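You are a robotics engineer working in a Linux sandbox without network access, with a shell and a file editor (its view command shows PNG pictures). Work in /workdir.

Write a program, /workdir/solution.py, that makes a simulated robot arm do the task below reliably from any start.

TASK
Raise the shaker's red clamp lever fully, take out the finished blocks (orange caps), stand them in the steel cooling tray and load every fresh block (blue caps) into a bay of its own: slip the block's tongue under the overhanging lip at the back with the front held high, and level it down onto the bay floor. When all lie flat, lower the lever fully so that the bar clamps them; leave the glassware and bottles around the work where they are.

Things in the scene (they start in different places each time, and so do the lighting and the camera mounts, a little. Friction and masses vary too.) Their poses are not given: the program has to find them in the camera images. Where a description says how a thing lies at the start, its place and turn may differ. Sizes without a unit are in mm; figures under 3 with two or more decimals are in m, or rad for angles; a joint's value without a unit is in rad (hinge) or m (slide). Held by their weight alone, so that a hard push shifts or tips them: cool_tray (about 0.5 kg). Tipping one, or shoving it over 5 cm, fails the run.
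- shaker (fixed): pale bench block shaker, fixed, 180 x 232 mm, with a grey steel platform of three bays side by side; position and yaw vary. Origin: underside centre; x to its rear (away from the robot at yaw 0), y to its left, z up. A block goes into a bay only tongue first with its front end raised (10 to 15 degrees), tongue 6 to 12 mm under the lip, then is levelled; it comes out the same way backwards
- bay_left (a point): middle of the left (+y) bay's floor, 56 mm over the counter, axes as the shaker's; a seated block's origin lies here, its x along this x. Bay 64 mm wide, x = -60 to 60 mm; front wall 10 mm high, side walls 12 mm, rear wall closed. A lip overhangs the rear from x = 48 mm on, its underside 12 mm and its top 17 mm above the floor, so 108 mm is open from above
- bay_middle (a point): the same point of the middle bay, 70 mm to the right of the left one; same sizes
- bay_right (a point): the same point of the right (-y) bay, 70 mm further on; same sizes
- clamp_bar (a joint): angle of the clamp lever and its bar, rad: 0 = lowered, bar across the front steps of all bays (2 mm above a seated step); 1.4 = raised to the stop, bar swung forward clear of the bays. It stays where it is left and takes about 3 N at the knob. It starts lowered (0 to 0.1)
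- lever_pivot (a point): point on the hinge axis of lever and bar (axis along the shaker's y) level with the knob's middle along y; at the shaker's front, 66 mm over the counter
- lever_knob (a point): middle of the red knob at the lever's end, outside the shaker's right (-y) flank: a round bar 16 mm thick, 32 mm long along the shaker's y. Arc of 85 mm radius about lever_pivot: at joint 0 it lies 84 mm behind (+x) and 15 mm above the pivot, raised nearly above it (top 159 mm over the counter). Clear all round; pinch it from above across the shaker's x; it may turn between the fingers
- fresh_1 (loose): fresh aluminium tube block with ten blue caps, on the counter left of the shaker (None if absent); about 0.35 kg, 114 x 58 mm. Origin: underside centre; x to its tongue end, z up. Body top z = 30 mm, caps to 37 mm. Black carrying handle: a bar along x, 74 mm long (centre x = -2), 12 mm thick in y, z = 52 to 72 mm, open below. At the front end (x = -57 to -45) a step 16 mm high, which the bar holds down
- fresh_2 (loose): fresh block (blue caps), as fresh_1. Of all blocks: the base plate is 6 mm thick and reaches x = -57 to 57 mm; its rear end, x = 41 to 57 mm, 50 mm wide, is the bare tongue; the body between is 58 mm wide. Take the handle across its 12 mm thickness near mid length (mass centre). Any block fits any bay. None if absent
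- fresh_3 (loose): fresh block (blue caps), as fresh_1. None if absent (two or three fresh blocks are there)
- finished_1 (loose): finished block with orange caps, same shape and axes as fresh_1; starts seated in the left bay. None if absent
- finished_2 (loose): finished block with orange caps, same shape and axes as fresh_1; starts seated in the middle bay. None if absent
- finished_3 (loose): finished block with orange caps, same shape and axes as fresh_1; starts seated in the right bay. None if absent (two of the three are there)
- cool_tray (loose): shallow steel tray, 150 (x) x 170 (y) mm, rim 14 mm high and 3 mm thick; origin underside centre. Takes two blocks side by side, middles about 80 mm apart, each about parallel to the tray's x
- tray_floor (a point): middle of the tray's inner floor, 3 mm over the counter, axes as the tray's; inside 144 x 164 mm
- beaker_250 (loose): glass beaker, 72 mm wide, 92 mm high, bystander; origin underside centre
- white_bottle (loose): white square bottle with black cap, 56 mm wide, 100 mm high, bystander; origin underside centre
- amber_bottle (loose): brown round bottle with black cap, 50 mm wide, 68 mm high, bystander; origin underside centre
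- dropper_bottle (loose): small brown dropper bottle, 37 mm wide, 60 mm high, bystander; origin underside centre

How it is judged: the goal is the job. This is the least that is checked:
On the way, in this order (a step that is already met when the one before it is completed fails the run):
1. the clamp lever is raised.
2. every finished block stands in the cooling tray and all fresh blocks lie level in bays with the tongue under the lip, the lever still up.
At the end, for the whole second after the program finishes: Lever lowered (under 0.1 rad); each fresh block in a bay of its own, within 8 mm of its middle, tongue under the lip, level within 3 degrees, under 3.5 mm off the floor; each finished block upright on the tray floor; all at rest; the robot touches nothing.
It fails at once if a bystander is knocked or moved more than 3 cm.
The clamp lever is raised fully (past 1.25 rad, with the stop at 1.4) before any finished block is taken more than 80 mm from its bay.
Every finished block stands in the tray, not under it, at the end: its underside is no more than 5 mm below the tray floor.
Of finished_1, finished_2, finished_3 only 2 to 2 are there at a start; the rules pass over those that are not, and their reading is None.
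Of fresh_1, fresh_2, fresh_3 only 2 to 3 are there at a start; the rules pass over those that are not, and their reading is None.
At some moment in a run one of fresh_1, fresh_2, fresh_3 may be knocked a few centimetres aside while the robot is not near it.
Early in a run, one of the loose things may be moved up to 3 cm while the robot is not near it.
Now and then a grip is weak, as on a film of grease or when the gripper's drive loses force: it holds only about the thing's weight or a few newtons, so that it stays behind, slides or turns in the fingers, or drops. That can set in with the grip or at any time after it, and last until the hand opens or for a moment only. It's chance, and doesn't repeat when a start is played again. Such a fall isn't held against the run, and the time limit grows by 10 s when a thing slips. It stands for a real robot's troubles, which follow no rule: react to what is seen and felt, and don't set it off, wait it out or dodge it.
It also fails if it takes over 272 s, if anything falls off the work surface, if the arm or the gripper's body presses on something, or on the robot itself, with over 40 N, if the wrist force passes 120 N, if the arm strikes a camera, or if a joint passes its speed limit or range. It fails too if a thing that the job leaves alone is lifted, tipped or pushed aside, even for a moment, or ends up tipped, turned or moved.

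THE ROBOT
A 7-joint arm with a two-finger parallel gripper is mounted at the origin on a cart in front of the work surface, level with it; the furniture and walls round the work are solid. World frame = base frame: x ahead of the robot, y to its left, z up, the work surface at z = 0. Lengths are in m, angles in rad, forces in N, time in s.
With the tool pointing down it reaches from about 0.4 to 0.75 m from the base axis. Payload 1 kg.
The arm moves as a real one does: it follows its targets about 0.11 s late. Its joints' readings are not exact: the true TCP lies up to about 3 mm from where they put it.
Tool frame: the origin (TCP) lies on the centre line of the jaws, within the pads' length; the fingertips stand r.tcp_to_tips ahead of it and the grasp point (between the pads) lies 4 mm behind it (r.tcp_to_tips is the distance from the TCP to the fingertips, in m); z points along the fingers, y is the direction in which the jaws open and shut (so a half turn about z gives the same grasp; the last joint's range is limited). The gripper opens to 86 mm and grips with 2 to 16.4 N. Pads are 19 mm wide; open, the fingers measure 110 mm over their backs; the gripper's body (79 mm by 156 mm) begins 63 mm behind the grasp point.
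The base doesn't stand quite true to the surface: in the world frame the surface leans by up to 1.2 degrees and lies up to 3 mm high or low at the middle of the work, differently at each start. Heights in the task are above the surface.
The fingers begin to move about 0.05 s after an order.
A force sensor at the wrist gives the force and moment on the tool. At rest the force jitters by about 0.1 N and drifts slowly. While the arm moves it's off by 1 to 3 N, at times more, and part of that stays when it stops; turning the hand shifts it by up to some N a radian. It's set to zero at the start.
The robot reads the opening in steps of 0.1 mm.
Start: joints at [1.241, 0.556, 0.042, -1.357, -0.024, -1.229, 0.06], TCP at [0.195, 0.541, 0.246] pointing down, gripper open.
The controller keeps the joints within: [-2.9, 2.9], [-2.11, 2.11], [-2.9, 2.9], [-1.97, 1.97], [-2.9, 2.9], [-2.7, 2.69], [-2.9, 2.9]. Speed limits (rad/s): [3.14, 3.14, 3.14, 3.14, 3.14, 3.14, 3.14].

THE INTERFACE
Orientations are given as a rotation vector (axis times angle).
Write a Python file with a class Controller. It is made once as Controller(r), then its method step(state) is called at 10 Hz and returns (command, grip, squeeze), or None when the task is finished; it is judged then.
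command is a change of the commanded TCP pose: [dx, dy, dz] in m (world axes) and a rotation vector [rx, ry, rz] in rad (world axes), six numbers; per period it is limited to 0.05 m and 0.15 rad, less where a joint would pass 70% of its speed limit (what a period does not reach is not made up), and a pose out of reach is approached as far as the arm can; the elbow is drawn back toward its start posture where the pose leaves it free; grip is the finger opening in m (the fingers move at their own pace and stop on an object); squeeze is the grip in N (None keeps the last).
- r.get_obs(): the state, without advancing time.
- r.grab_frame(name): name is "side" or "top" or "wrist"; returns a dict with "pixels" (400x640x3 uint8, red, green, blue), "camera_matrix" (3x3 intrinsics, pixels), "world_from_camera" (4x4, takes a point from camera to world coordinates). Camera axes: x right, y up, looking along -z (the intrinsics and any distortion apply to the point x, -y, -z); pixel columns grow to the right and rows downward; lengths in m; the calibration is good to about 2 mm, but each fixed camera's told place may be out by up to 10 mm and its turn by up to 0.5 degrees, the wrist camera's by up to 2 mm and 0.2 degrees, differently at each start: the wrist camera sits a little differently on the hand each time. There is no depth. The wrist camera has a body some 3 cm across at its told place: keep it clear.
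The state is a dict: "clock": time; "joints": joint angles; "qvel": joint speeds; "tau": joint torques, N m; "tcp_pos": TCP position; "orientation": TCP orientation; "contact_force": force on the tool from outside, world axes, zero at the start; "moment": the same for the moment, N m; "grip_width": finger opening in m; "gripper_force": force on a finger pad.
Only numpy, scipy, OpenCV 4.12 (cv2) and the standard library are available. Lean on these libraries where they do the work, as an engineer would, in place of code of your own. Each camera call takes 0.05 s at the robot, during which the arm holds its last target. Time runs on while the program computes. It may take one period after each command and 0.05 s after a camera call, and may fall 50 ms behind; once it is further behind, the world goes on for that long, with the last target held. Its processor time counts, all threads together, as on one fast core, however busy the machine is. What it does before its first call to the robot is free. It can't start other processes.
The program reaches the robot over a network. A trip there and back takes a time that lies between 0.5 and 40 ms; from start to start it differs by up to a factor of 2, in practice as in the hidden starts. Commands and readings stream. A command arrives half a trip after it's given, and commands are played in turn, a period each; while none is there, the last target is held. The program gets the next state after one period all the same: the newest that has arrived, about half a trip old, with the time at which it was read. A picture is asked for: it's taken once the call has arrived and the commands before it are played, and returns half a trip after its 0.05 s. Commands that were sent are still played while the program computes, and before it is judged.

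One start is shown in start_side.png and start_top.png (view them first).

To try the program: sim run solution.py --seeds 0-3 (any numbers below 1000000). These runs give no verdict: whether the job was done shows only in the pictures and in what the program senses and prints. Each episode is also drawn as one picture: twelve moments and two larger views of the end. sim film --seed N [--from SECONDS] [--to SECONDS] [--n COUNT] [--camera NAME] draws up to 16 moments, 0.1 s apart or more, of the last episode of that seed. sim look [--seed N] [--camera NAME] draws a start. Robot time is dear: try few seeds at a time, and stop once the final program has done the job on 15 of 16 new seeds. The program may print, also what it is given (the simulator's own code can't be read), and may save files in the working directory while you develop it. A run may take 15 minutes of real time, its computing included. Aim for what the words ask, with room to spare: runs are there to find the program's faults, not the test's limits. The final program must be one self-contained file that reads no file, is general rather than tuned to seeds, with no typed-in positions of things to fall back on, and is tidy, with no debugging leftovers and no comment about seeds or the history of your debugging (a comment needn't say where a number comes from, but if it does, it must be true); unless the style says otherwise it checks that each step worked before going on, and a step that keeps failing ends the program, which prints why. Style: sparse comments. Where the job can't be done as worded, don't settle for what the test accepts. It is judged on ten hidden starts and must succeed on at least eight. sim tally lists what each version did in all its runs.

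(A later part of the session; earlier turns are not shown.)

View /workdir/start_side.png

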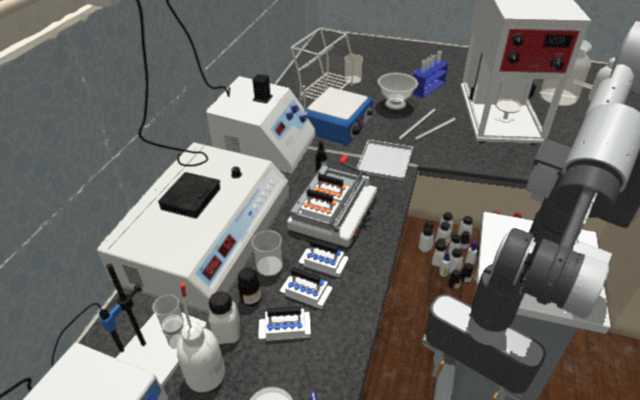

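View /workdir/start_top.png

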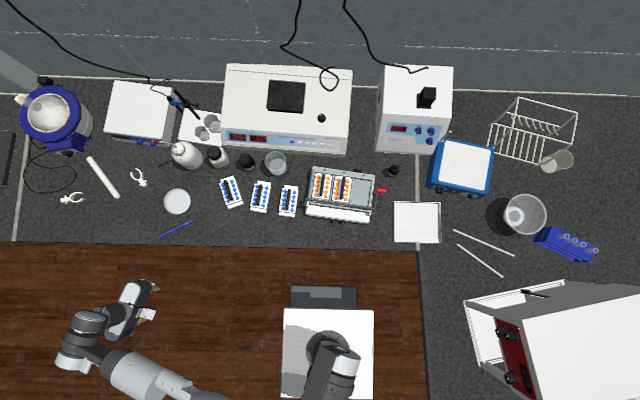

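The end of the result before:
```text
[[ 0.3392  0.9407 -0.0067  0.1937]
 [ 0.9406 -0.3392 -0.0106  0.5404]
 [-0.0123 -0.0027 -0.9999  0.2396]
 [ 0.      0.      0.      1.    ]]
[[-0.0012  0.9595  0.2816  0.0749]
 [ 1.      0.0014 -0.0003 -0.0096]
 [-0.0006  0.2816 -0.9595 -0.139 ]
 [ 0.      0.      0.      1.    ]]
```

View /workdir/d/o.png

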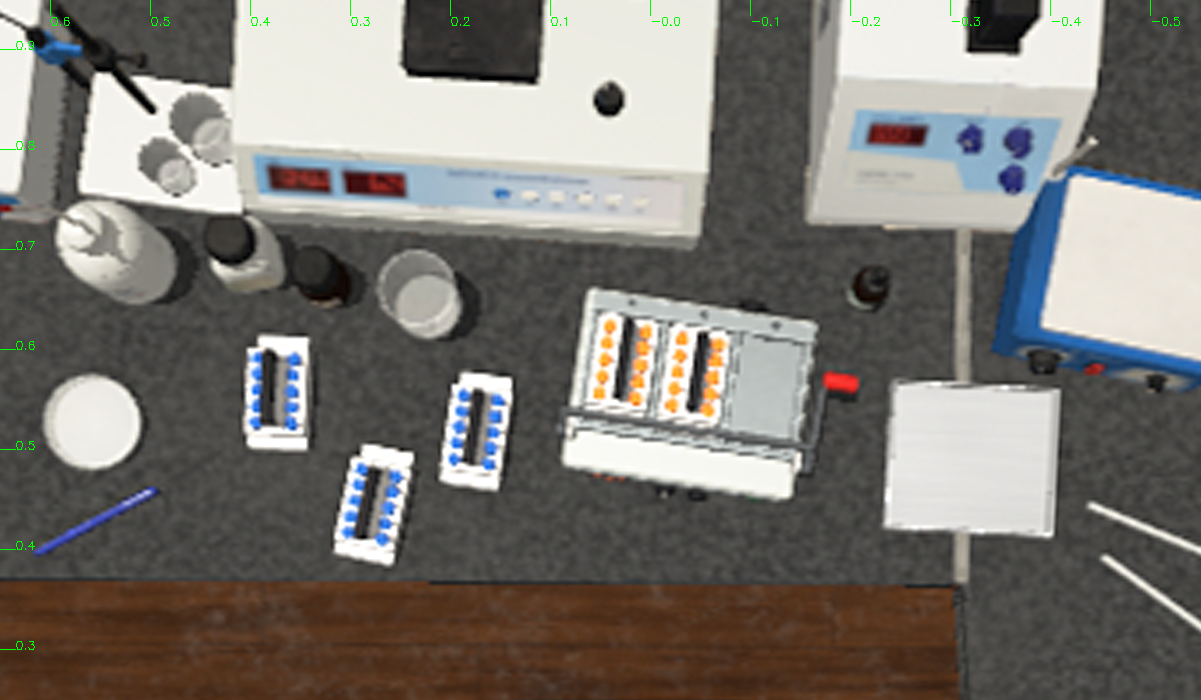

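```bash
cd /workdir; cat > p1.py <<'E'
import numpy as np, pickle, cv2, os
from scipy.spatial.transform import Rotation as Ro
np.set_printoptions(precision=4,suppress=True,linewidth=200)
def down(yaw,pitch=0): return Ro.from_euler('ZYX',[yaw,pitch,np.pi])
class Controller:
    def __init__(s,r):
        s.r=r; s.g=s.run(); s.F=[]
    def step(s,st):
        s.st=st
        return next(s.g,None)
    def move(s,p,R,v=.25):
        p=np.array(p);d=p-s.p;w=(R*s.R.inv()).as_rotvec()
        n=int(np.ceil(max(np.linalg.norm(d)/v,np.linalg.norm(w)/.8,.3)*15))
        t=np.linspace(0,1,n+1);a=np.diff(3*t*t-2*t**3)
        for k in a: yield np.r_[d,w]*k,s.w,16
        s.p,s.R=p,R
        for i in range(6):
            yield np.zeros(6),s.w,16
            if i in(1,3,5):print(i,(s.st['tcp_pos']-p)*1e3,(Ro.from_rotvec(s.st['orientation'])*R.inv()).as_rotvec(),s.st['contact_force'])
        print(s.st['joints'],s.st['clock'])
    def snap(s,n='wrist'):
        s.F.append((n,s.r.grab_frame(n),s.r.get_obs()))
    def run(s):
        s.p=s.st['tcp_pos'];s.R=Ro.from_rotvec(s.st['orientation']);s.w=.086
        s.snap('top');s.snap('side')
        for p,R in [((.48,.3,.22),down(0)),((.5,.18,.15),down(0)),((.55,-.04,.24),down(0)),((.55,-.04,.18),down(0)),((.60,-.04,.18),down(0,-.28)),((.55,-.12,.18),down(-1.57)),((.5,-.32,.2),down(0))]:
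            yield from s.move(p,R); s.snap()
        k=len([f for f in os.listdir('/workdir/d') if f.startswith('p1_')])
        pickle.dump(s.F,open(f'/workdir/d/p1_{k}.pkl','wb'))
E
sim run p1.py --seeds 0; cat > v.py <<'E'
import pickle,sys,cv2,numpy as np
F=pickle.load(open(sys.argv[1],'rb'));idx=[int(a) for a in sys.argv[2:]]
im=[F[i][1]['pixels'][...,::-1] for i in idx]
if len(im)==1:o=cv2.resize(im[0],None,fx=2.4,fy=2.4,interpolation=cv2.INTER_CUBIC)
else:
    if len(im)%2:im.append(im[0]*0)
    o=np.vstack([np.hstack(im[i:i+2]) for i in range(0,len(im),2)])
cv2.imwrite('d/o.png',o)
E
python3 v.py d/p1_0.pkl 2 3 4 5 6 7 8
```

View /workdir/d/o.png

```text
seed 0: ran (18.13 s)
  peaks (forces smoothed over 0.04 s; joint_speed as a share of its limit): {'wrist_N': 1.69, 'joint_speed': 0.28}
  printed:
    1 [1.6025 0.0611 6.6435] [-0.0022 -0.0116 -0.0029] [ 3.7922 -3.4553  0.6771]
    3 [2.3504 1.2142 5.3872] [-0.0041 -0.0106 -0.0008] [ 3.6119 -3.7409  0.7115]
    5 [2.2384 0.9394 6.0859] [-0.0037 -0.0112 -0.0006] [ 4.0092 -3.4699  0.7094]
    [ 0.6988  0.604  -0.1579 -1.3674  0.0872 -1.17    0.5356] 3.0583
    1 [2.0273 0.3936 8.4072] [-0.0017 -0.0144 -0.0021] [ 3.9369 -3.9135  0.8109]
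    3 [1.4232 1.7924 7.1614] [-0.0003 -0.0124  0.0019] [ 3.7948 -3.3897  0.3031]
    5 [1.3759 0.904  6.1968] [-0.0024 -0.011   0.0005] [ 3.737  -3.5144  0.6011]
    [ 0.4721  0.6002 -0.1183 -1.5934  0.0747 -0.9432  0.3304] 4.65
    1 [0.9822 0.5107 7.3444] [-0.0024 -0.0128 -0.0014] [ 3.6187 -3.5206  0.5919]
    3 [1.5112 1.0549 7.0517] [-0.0024 -0.0123  0.0024] [ 3.7191 -3.552   0.7985]
    5 [1.9899 0.7026 6.7934] [-0.0026 -0.0121  0.0012] [ 3.6134 -3.3837  0.6762]
    [ 0.0105  0.5258 -0.0584 -1.4194  0.0293 -1.1851 -0.0519] 6.8417
    1 [ 2.0565 -0.1261  8.8686] [-0.0044 -0.014  -0.0008] [ 3.6858 -3.4642  0.2252]
    3 [2.2289 0.3577 8.1013] [-0.0028 -0.0146 -0.0001] [ 3.9054 -3.3985  0.6931]
    5 [1.8742 0.8905 7.3983] [-0.001  -0.0135 -0.0007] [ 3.7437 -3.3848  0.702 ]
    [ 0.0006  0.5782 -0.043  -1.513   0.0267 -1.0374 -0.048 ] 8.0417
    1 [0.1013 0.2166 1.5002] [-0.0012  0.0007 -0.0014] [ 2.8748 -3.5024  1.7413]
    3 [1.4805 0.0995 5.2292] [-0.0021 -0.009  -0.0017] [ 3.509  -3.709   1.9523]
    5 [1.8132 0.4933 6.5923] [-0.0024 -0.0117 -0.0011] [ 3.6629 -3.5516  1.9342]
    [ 0.0079  0.536  -0.0538 -1.6329  0.0552 -0.6822 -0.0713] 9.3333
    1 [2.1483 0.6094 5.9872] [-0.0119  0.003  -0.0008] [-0.0183 -8.605   0.6639]
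    3 [2.9554 0.3982 5.1104] [-0.0121  0.0051 -0.0005] [ 0.2515 -8.5598  0.5961]
    5 [2.0178 0.2472 6.4732] [-0.0122  0.0037 -0.0009] [ 0.1121 -9.0151  0.6972]
    [-0.0404  0.6564 -0.2096 -1.412   0.1295 -1.0885  1.3031] 13.025
    1 [1.9927 0.7204 7.539 ] [-0.0039 -0.0136  0.0021] [ 3.8706 -3.3681  0.8574]
    3 [ 1.0835 -0.6976  6.9428] [-0.003  -0.0125 -0.0015] [ 3.7279 -3.3658  0.7654]
    5 [1.5885 0.1442 6.8542] [-0.0027 -0.0124 -0.0006] [ 3.7075 -3.275   0.5344]
    [-0.6241  0.5999  0.1585 -1.3926 -0.0942 -1.1444 -0.4544] 16.725
seed 0 drawn, picture: /workdir/pics/film_2_0.png
1 run
```

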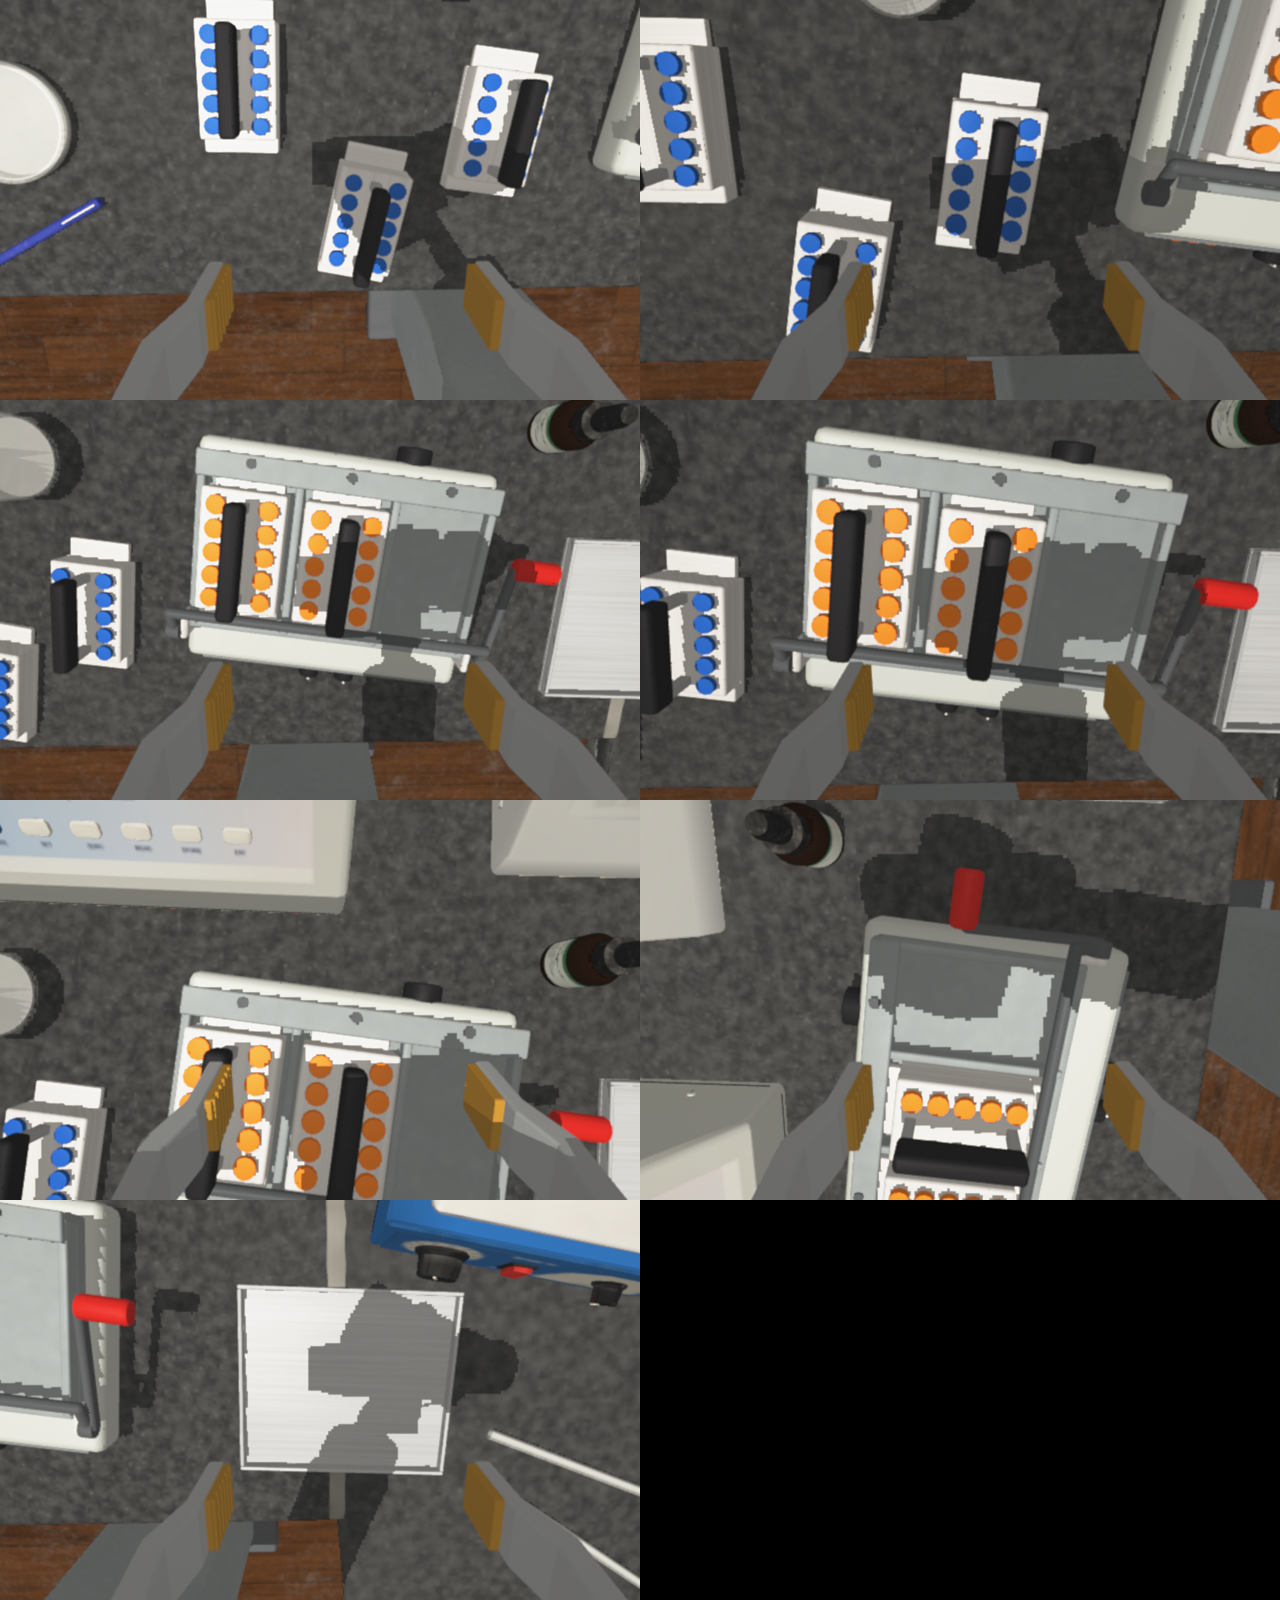

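```bash
cd /workdir; python3 v.py d/p1_0.pkl 5; cp d/o.png d/o1.png;python3 v.py d/p1_0.pkl 3; cp d/o.png d/o2.png; python3 - <<'E'
import numpy as np,pickle
from scipy.spatial.transform import Rotation as Ro
np.set_printoptions(precision=4,suppress=True)
for n,f,st in pickle.load(open('d/p1_0.pkl','rb'))[2:]:
    T=np.eye(4);T[:3,:3]=Ro.from_rotvec(st['orientation']).as_matrix();T[:3,3]=st['tcp_pos']
    X=np.linalg.inv(T)@f['world_from_camera'];print(X[:3,3]*1e3,Ro.from_matrix(X[:3,:3]).as_rotvec(),st['clock'],list(f))
E
```

View /workdir/d/o1.png

View /workdir/d/o2.png

```text
[  74.9368   -9.7502 -138.3683] [2.0661 2.0689 0.2975] 3.15 ['pixels', 'camera_matrix', 'world_from_camera']
[  74.7245   -9.6931 -138.8272] [2.0669 2.0691 0.2976] 4.7417 ['pixels', 'camera_matrix', 'world_from_camera']
[  74.6248   -9.691  -138.6313] [2.0666 2.0687 0.2975] 6.9417 ['pixels', 'camera_matrix', 'world_from_camera']
[  74.7596   -9.6196 -138.6881] [2.0664 2.0698 0.2981] 8.1333 ['pixels', 'camera_matrix', 'world_from_camera']
[  74.7399   -9.5327 -138.4534] [2.0661 2.069  0.2978] 9.425 ['pixels', 'camera_matrix', 'world_from_camera']
[  74.7992   -9.6786 -138.4301] [2.066  2.0691 0.2972] 13.125 ['pixels', 'camera_matrix', 'world_from_camera']
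[  74.7135   -9.4653 -138.5711] [2.0662 2.0692 0.2976] 16.8167 ['pixels', 'camera_matrix', 'world_from_camera']
```

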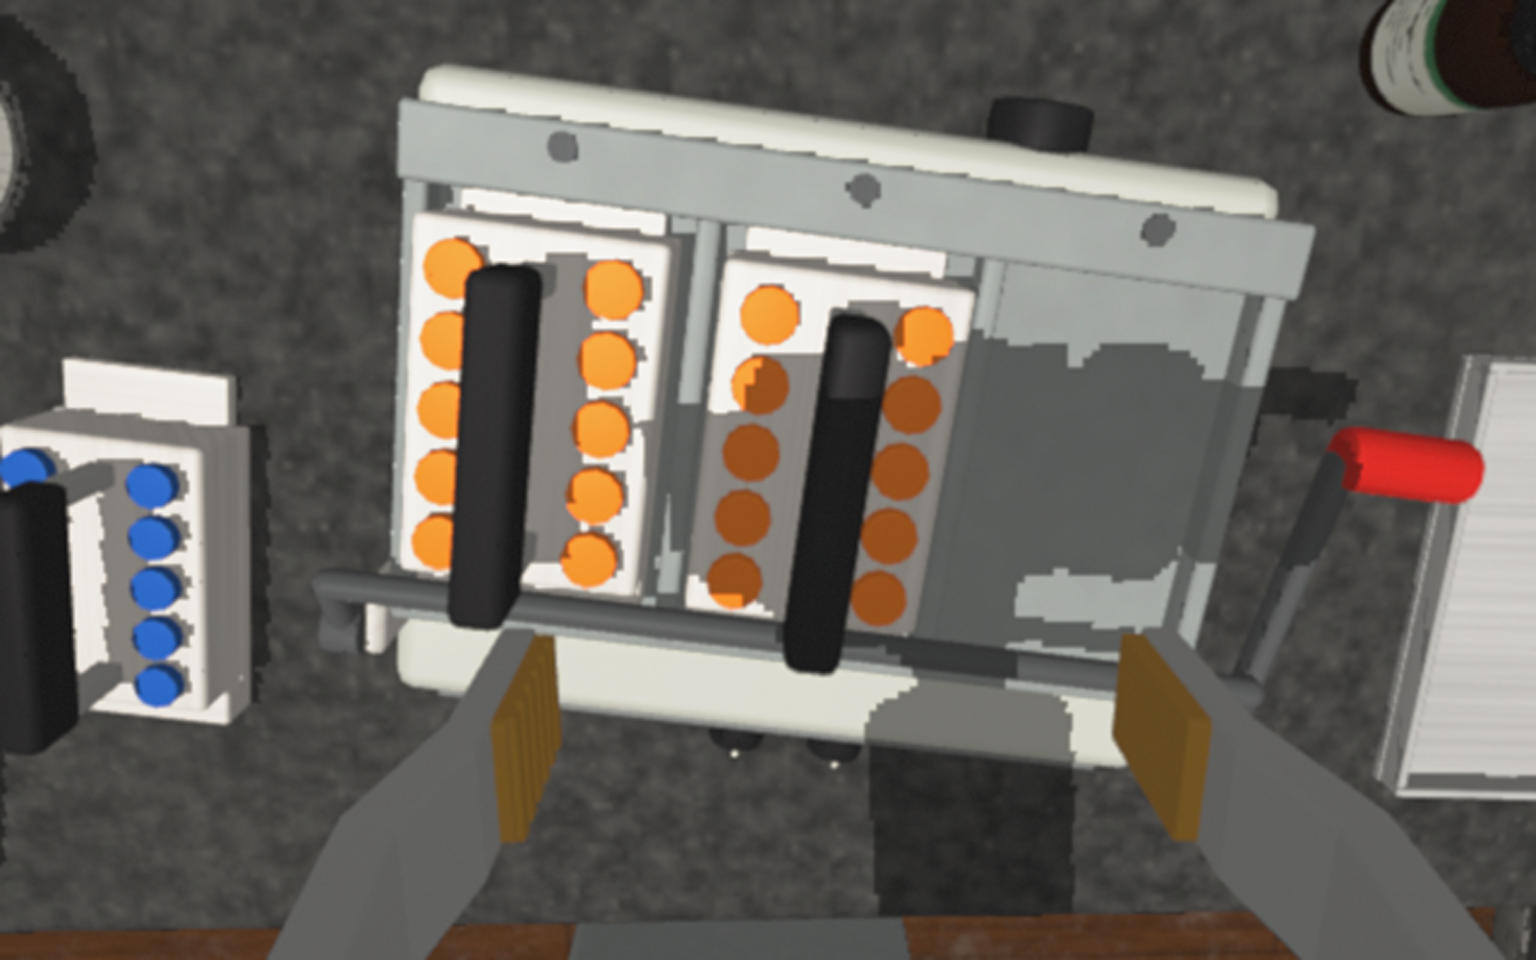

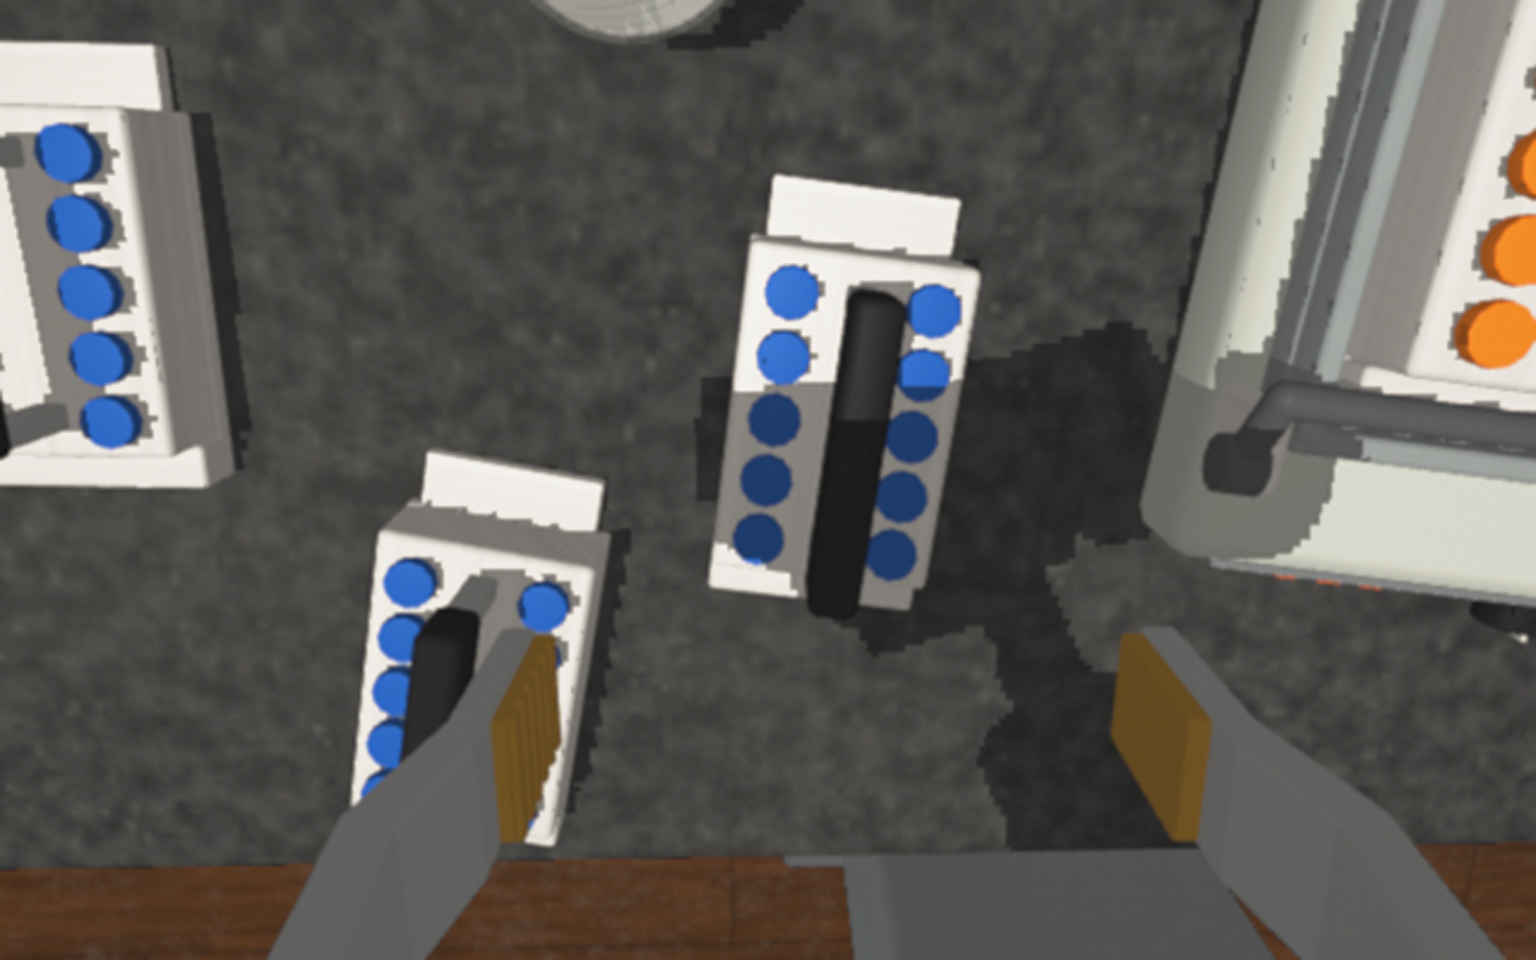

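```bash
cd /workdir; cat > g.py <<'E'
import numpy as np,pickle,cv2
from scipy.spatial.transform import Rotation as Ro
np.set_printoptions(precision=2,suppress=True,linewidth=200)
def proj(f,P):
    W=f['world_from_camera'];c=(P-W[:3,3])@W[:3,:3];K=f['camera_matrix']
    return np.stack([K[0,0]*c[...,0]/-c[...,2]+K[0,2],K[1,1]*c[...,1]/c[...,2]+K[1,2]],-1)
def ray(f,uv):
    uv=np.asarray(uv,float);K=f['camera_matrix'];W=f['world_from_camera']
    d=np.stack([(uv[...,0]-K[0,2])/K[0,0],-(uv[...,1]-K[1,2])/K[1,1],-np.ones(uv.shape[:-1])],-1)@W[:3,:3].T
    return W[:3,3],d
def back(f,uv,z):
    o,d=ray(f,uv);return o+d*((z-o[2])/d[...,2])[...,None]
def tri(obs):
    A=0;b=0
    for f,uv in obs:
        o,d=ray(f,uv);d=d/np.linalg.norm(d);M=np.eye(3)-np.outer(d,d);A=A+M;b=b+M@o
    P=np.linalg.solve(A,b);return P,[np.linalg.norm(proj(f,P)-uv) for f,uv in obs]
def ortho(f,c,yaw,z,hx,hy,s=.00025):
    X,Y=np.meshgrid(np.arange(hx,-hx,-s),np.arange(hy,-hy,-s),indexing='ij')
    P=np.stack([c[0]+X*np.cos(yaw)-Y*np.sin(yaw),c[1]+X*np.sin(yaw)+Y*np.cos(yaw),0*X+z],-1)
    uv=proj(f,P).astype('f4');o=cv2.remap(f['pixels'],uv[...,0],uv[...,1],cv2.INTER_CUBIC)[...,::-1].copy()
    for x in np.arange(-.2,.2,.02):
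        for y in np.arange(-.2,.2,.02): cv2.circle(o,(int(round((hy-y)/s)),int(round((hx-x)/s))),4 if abs(x)+abs(y)<1e-5 else 1,(0,255,0),-1)
    return o
E
cat > a1.py <<'E'
from g import *
F=[f for n,f,s in pickle.load(open('d/p1_0.pkl','rb'))]
def blobs(f,col):
    h=cv2.cvtColor(f['pixels'],cv2.COLOR_RGB2HSV)
    m=cv2.inRange(h,*{'b':((100,110,40),(115,255,255)),'o':((8,110,80),(19,255,255))}[col])
    n,l,s,c=cv2.connectedComponentsWithStats(m);k=(s[:,4]>100)&(s[:,4]<900);return c[k],s[k,4]
for i,col,z in((3,'b',.035),(5,'o',.091),(6,'o',.091),(4,'o',.091)):
    c,a=blobs(F[i],col);P=back(F[i],c,z)*1e3;h=cv2.cvtColor(F[i]['pixels'],cv2.COLOR_RGB2HSV)
    print(i);print(np.c_[P,a,h[c[:,1].astype(int),c[:,0].astype(int)]][np.argsort(P[:,1])])
def dark(f,uv):
    g=f['pixels'].mean(2);u,v=map(int,uv);p=g[v-9:v+10,u-9:u+10];w=np.clip(np.median(p)-p-10,0,None);Y,X=np.mgrid[-9:10,-9:10]
    return (u+(w*X).sum()/w.sum(),v+(w*Y).sum()/w.sum())
for a,b,c in [((251,63),(234,61),(242,202)),((352,78),(360,79),(356,217)),((452,92),(482,95),(469,232))]:
    o=[(F[i],dark(F[i],x)) for i,x in zip((4,5,6),(a,b,c))];P,e=tri(o);print(P*1e3,np.array(e),[back(f,x,.074)*1e3 for f,x in o])
E
python3 a1.py
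```

```text
3
[[543.4  150.48  35.   386.   108.   191.   203.  ]
 [527.29 152.63  35.   372.   109.   190.   203.  ]
 [511.1  154.88  35.   352.   109.   179.   108.  ]
 [494.97 157.01  35.   347.   108.   183.   106.  ]
 [478.84 159.22  35.   334.   108.   185.   106.  ]
 [548.09 185.7   35.   376.   108.   185.   210.  ]
 [531.86 187.84  35.   368.   108.   187.   207.  ]
 [515.75 190.14  35.   348.   108.   184.   108.  ]
 [499.52 192.3   35.   335.   109.   183.   107.  ]
 [483.37 194.35  35.   322.   108.   188.   106.  ]
 [464.14 252.63  35.   337.   108.   192.   202.  ]
 [471.17 287.74  35.   340.   108.   192.   203.  ]
 [455.4  291.92  35.   271.   108.   193.   201.  ]
 [429.31 297.68  35.   557.   111.   134.   103.  ]
 [581.2  358.96  35.   523.   108.   193.   200.  ]
 [564.92 359.29  35.   498.   109.   189.   201.  ]
 [548.35 359.71  35.   472.   108.   193.   201.  ]
 [531.88 360.02  35.   449.   108.   192.   201.  ]
 [515.62 360.2   35.   422.   109.   193.   200.  ]]
5
[[ 422.3  -148.17   91.    122.     11.    110.     88.  ]
 [ 591.34  -63.44   91.    494.     16.    204.    246.  ]
 [ 575.43  -61.17   91.    469.     13.    208.    152.  ]
 [ 559.41  -59.02   91.    452.     12.    210.    152.  ]
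 [ 543.39  -56.81   91.    438.     13.    213.    151.  ]
 [ 527.32  -54.67   91.    428.     12.    210.    152.  ]
 [ 596.26  -28.41   91.    475.     17.    195.    246.  ]
 [ 580.16  -26.22   91.    464.     12.    205.    153.  ]
 [ 564.09  -23.94   91.    451.     12.    203.    153.  ]
 [ 548.03  -21.77   91.    438.     12.    210.    152.  ]
 [ 532.07  -19.65   91.    420.     12.    208.    152.  ]
 [ 602.04    6.74   91.    511.     17.    186.    247.  ]
 [ 586.04    8.9    91.    486.     17.    192.    246.  ]
 [ 569.92   11.07   91.    471.     17.    194.    246.  ]
 [ 553.72   13.28   91.    462.     16.    201.    246.  ]
 [ 537.73   15.37   91.    437.     16.    202.    246.  ]
 [ 607.24   42.51   91.    457.     17.    188.    247.  ]
 [ 427.97   44.13   91.    757.     12.    158.     87.  ]
 [ 590.74   45.59   91.    371.     17.    192.    246.  ]
 [ 574.59   47.76   91.    355.     17.    196.    246.  ]
 [ 558.47   49.97   91.    338.     16.    199.    246.  ]
 [ 542.4    52.1    91.    336.     16.    204.    246.  ]]
6
[[590.72 -63.68  91.   430.    13.   198.   171.  ]
 [574.76 -61.41  91.   447.    12.   200.   170.  ]
 [558.73 -59.26  91.   454.    13.   200.   168.  ]
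 [542.73 -57.04  91.   467.    13.   203.   166.  ]
 [526.75 -54.89  91.   474.    13.   204.   165.  ]
 [595.29 -28.7   91.   413.    12.   199.   218.  ]
 [579.41 -26.43  91.   434.    12.   195.   171.  ]
 [563.41 -24.24  91.   441.    12.   200.   170.  ]
 [547.39 -22.12  91.   453.    12.   202.   168.  ]
 [531.38 -20.02  91.   459.    13.   204.   166.  ]
 [600.22   6.06  91.   302.    19.   179.   247.  ]
 [584.8    8.45  91.   392.    19.   183.   247.  ]
 [569.22  10.76  91.   451.    19.   187.   247.  ]
 [553.03  12.9   91.   464.    18.   193.   247.  ]
 [537.11  14.93  91.   465.    18.   198.   247.  ]
 [605.53  42.05  91.   327.    19.   179.   247.  ]
 [590.22  45.1   91.   313.    19.   186.   247.  ]]
4
[[591.7  -63.66  91.   306.    18.   195.   247.  ]
 [575.8  -61.51  91.   298.    13.   209.   165.  ]
 [559.8  -59.27  91.   290.    13.   208.   164.  ]
 [543.8  -57.14  91.   280.    13.   208.   164.  ]
 [527.77 -54.99  91.   275.    13.   208.   164.  ]
 [596.51 -28.88  91.   300.    18.   188.   247.  ]
 [580.51 -26.65  91.   300.    18.   190.   247.  ]
 [564.52 -24.34  91.   294.    13.   207.   165.  ]
 [548.43 -22.14  91.   286.    13.   207.   164.  ]
 [532.57 -20.02  91.   267.    12.   212.   213.  ]
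 [602.13   5.97  91.   296.    19.   182.   247.  ]
 [586.28   8.32  91.   301.    19.   183.   247.  ]
 [570.39  10.59  91.   307.    18.   188.   247.  ]
 [554.35  12.83  91.   293.    18.   191.   247.  ]
 [538.42  14.9   91.   280.    18.   194.   247.  ]
 [607.    41.44  91.   293.    19.   181.   247.  ]
 [591.06  43.74  91.   283.    19.   182.   247.  ]
 [575.11  45.88  91.   275.    19.   186.   247.  ]
 [559.    48.08  91.   274.    18.   190.   247.  ]
 [542.93  50.35  91.   264.    18.   193.   247.  ]]
[633.02  16.4   89.11] [0.82 0.76 0.41] [array([633.94,  18.85,  74.  ]), array([633.15,  19.42,  74.  ]), array([632.86,  18.94,  74.  ])]
[623.7  -49.92  86.52] [0.49 0.76 0.35] [array([623.93, -50.93,  74.  ]), array([623.42, -50.63,  74.  ]), array([623.14, -51.13,  74.  ])]
[ 614.21 -119.81   76.56] [0.72 0.42 0.62] [array([ 614.52, -120.82,   74.  ]), array([ 614.08, -120.5 ,   74.  ]), array([ 613.64, -120.66,   74.  ])]
```

```bash
cd /workdir; cat > a2.py <<'E'
from g import *
F=[f for n,f,s in pickle.load(open('d/p1_0.pkl','rb'))]
yaw=np.radians(-7.8);c=np.array([.6234,-.0507])-.058*np.array([np.cos(yaw),np.sin(yaw)])
cv2.imwrite('d/o1.png',ortho(F[5],c,yaw,.075,.12,.18))
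R=Ro.from_euler('z',yaw).as_matrix();o=np.r_[c,.058]
obs=[]
for i in (4,5,7,8):
    h=cv2.cvtColor(F[i]['pixels'],cv2.COLOR_RGB2HSV);m=(((h[...,0]<5)|(h[...,0]>175))&(h[...,1]>150)&(h[...,2]>80)).astype('u1')
    n,l,s,cc=cv2.connectedComponentsWithStats(m);k=1+s[1:,4].argmax();obs.append((F[i],cc[k]))
P,e=tri(obs);print('knob',(P-o)@R*1e3,e)
P,e=tri([(F[5],(1243/2.4,690/2.4)),(F[8],(88,228)),(F[7],(462,146))]);print('piv',(P-o)@R*1e3,e)
cv2.imwrite('d/o2.png',ortho(F[8],c+R[:2,:2]@[0,-.22],yaw,.016,.2,.2,.0004))
E
python3 a2.py
```

View /workdir/d/o1.png

```text
knob [  11.42 -138.58   28.15] [np.float64(1.6358943395403227), np.float64(1.581411959990189), np.float64(1.6167883465151127), np.float64(4.480264251536769)]
piv [ -67.03 -122.63   15.34] [np.float64(14.26642830492928), np.float64(8.112788321024691), np.float64(7.2972616527886505)]
```

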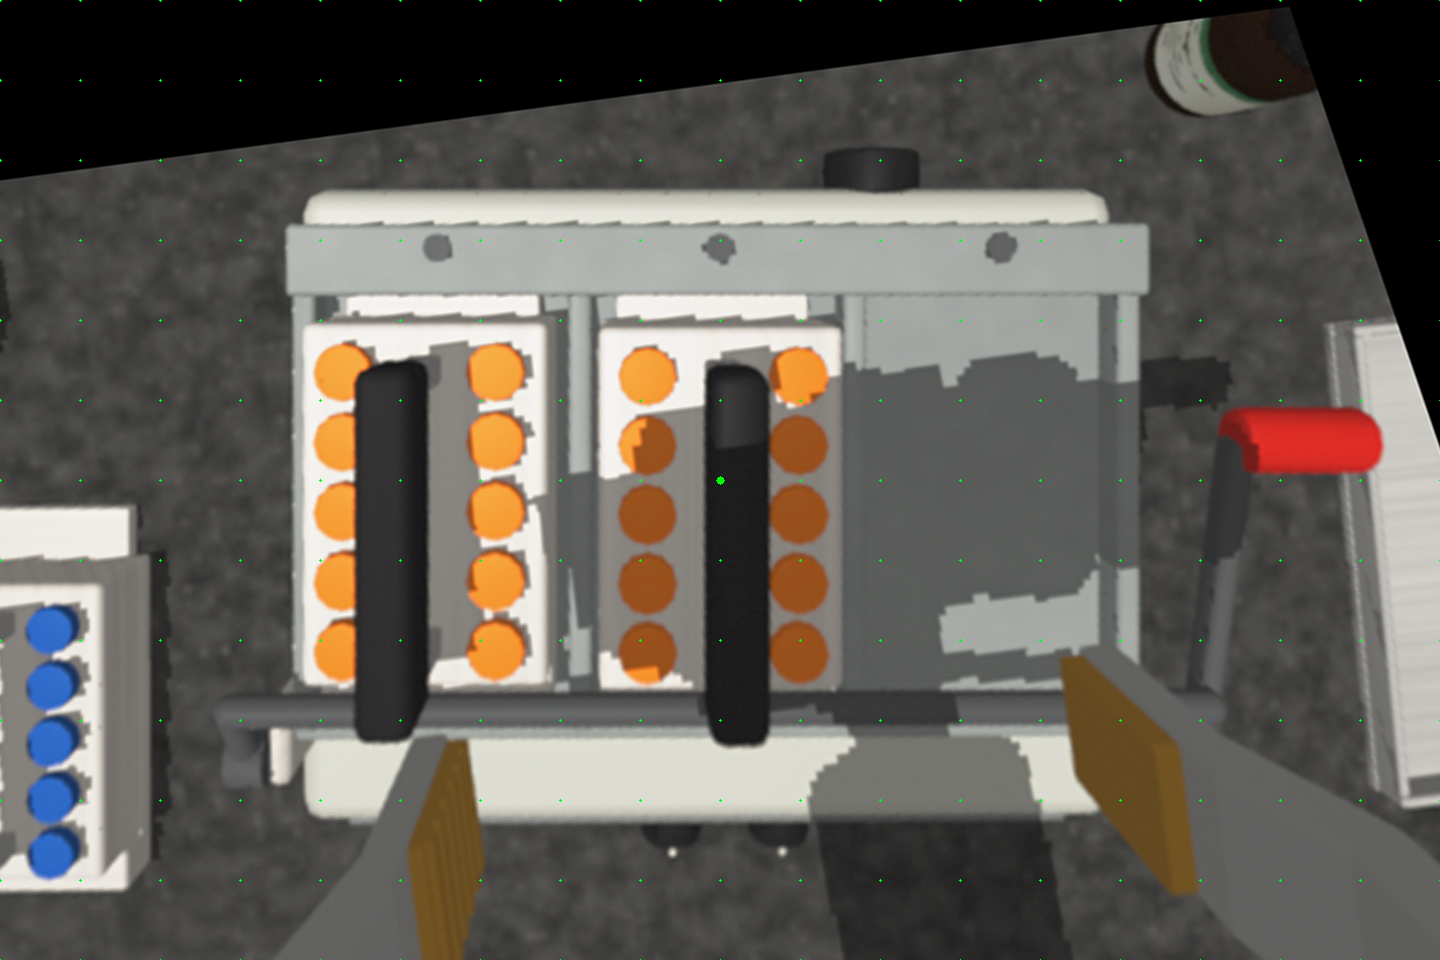

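```bash
cd /workdir; for s in $(seq 10 33); do p=$(sim look --seed $s --camera top | awk '{print $2}'); cp $p d/top_$s.png; done
python3 - <<'E'
import cv2,numpy as np
im=[cv2.resize(cv2.imread(f'd/top_{s}.png')[130:270,170:490],None,fx=1.5,fy=1.5,interpolation=cv2.INTER_CUBIC) for s in range(10,34)]
cv2.imwrite('d/o.png',np.vstack([np.hstack(im[i:i+3]) for i in range(0,24,3)]))
E
```

View /workdir/d/o.png

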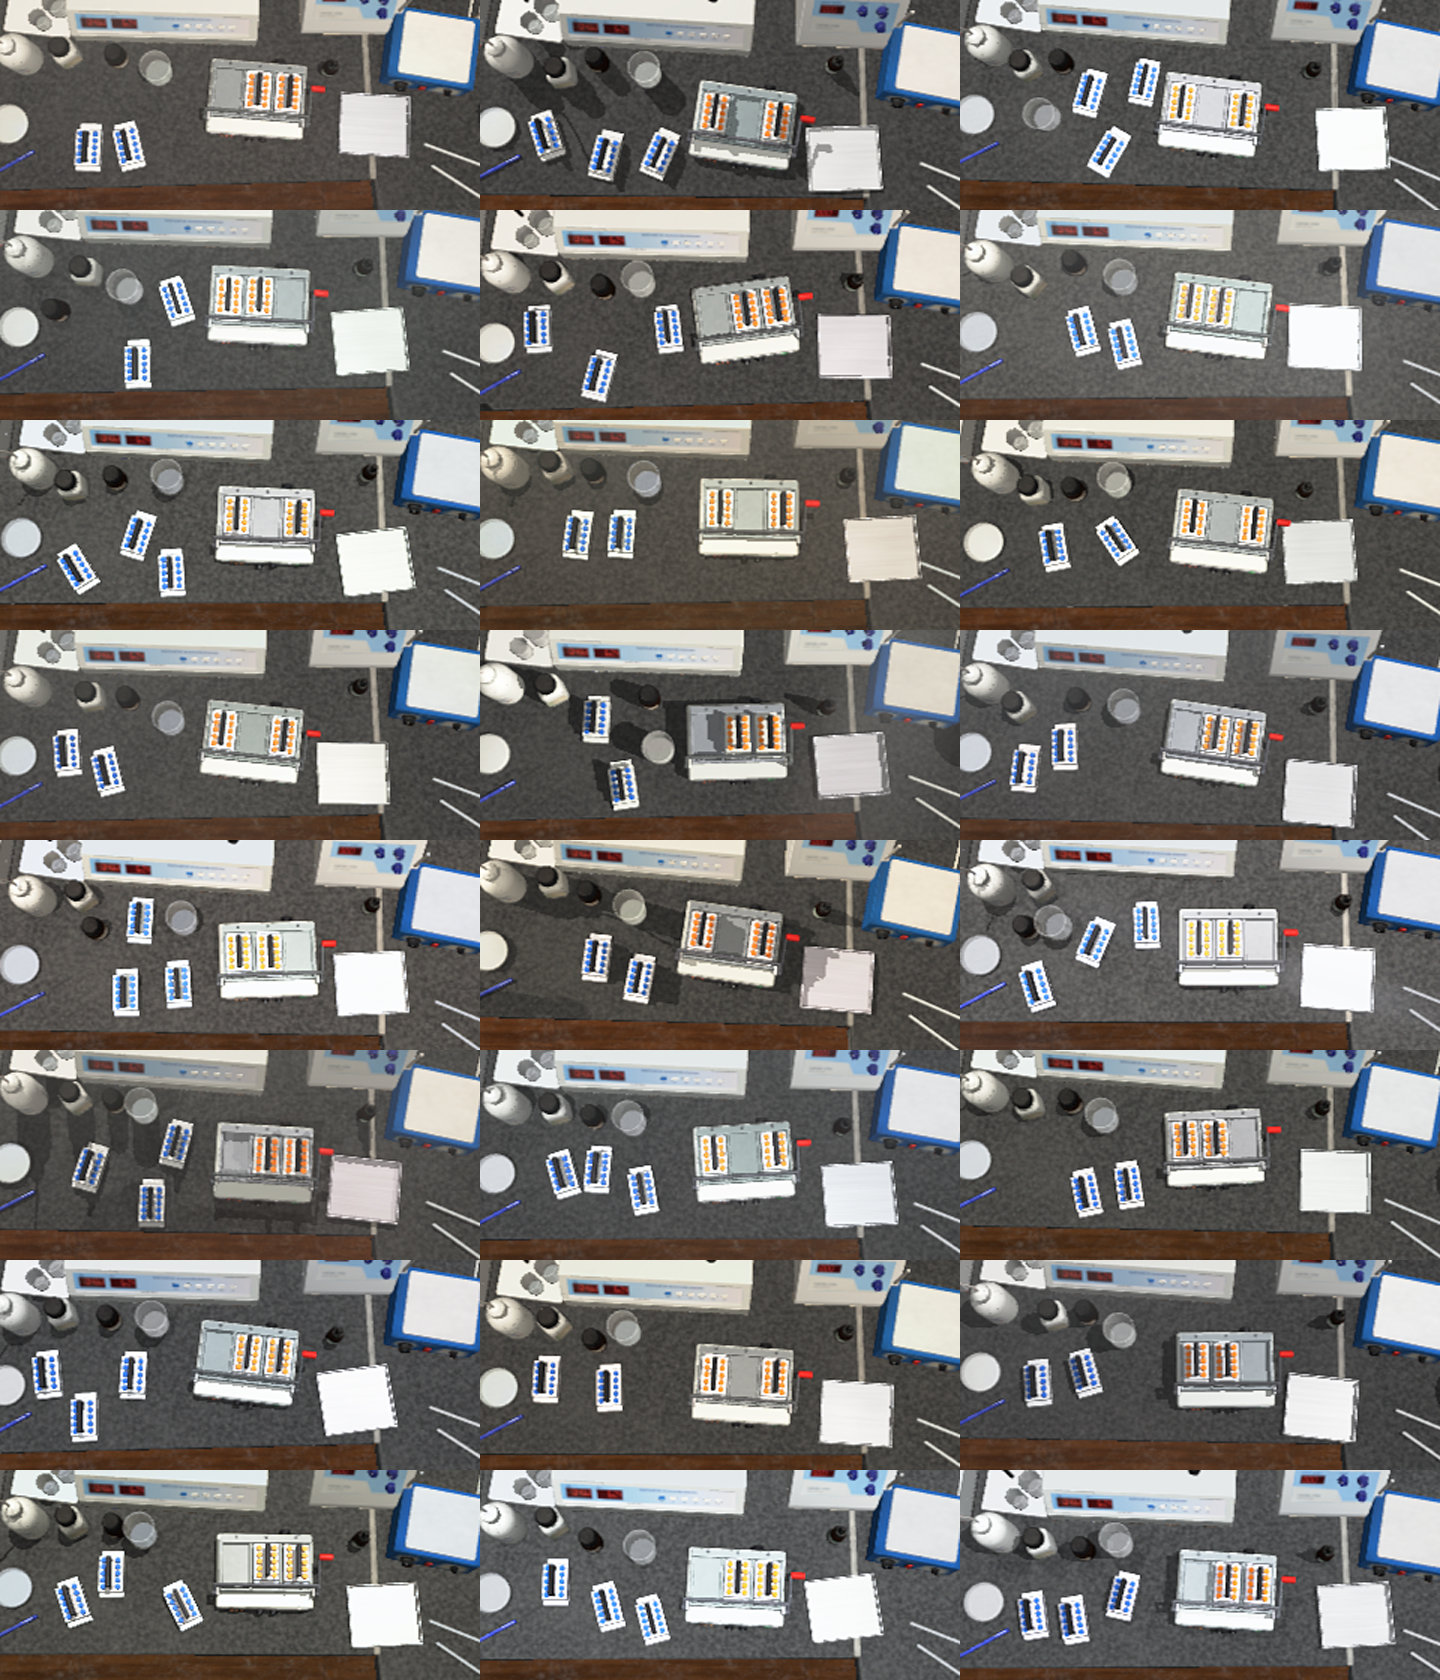

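```bash
cd /workdir; cat > a3.py <<'E'
from g import *
st,F=pickle.load(open('d/p0.pkl','rb'))
p=st['tcp_pos'];yaw=np.arctan2(.9406,.3392)
a=[ortho(F[n],p,yaw,p[2]+z,.1,.12,.0004) for n in('side','top') for z in(.067,.125)]
cv2.imwrite('d/o.png',np.vstack([np.hstack(a[:2]),np.hstack(a[2:])]))
E
python3 a3.py
```

View /workdir/d/o.png

View /workdir/pics/film_2_0.png

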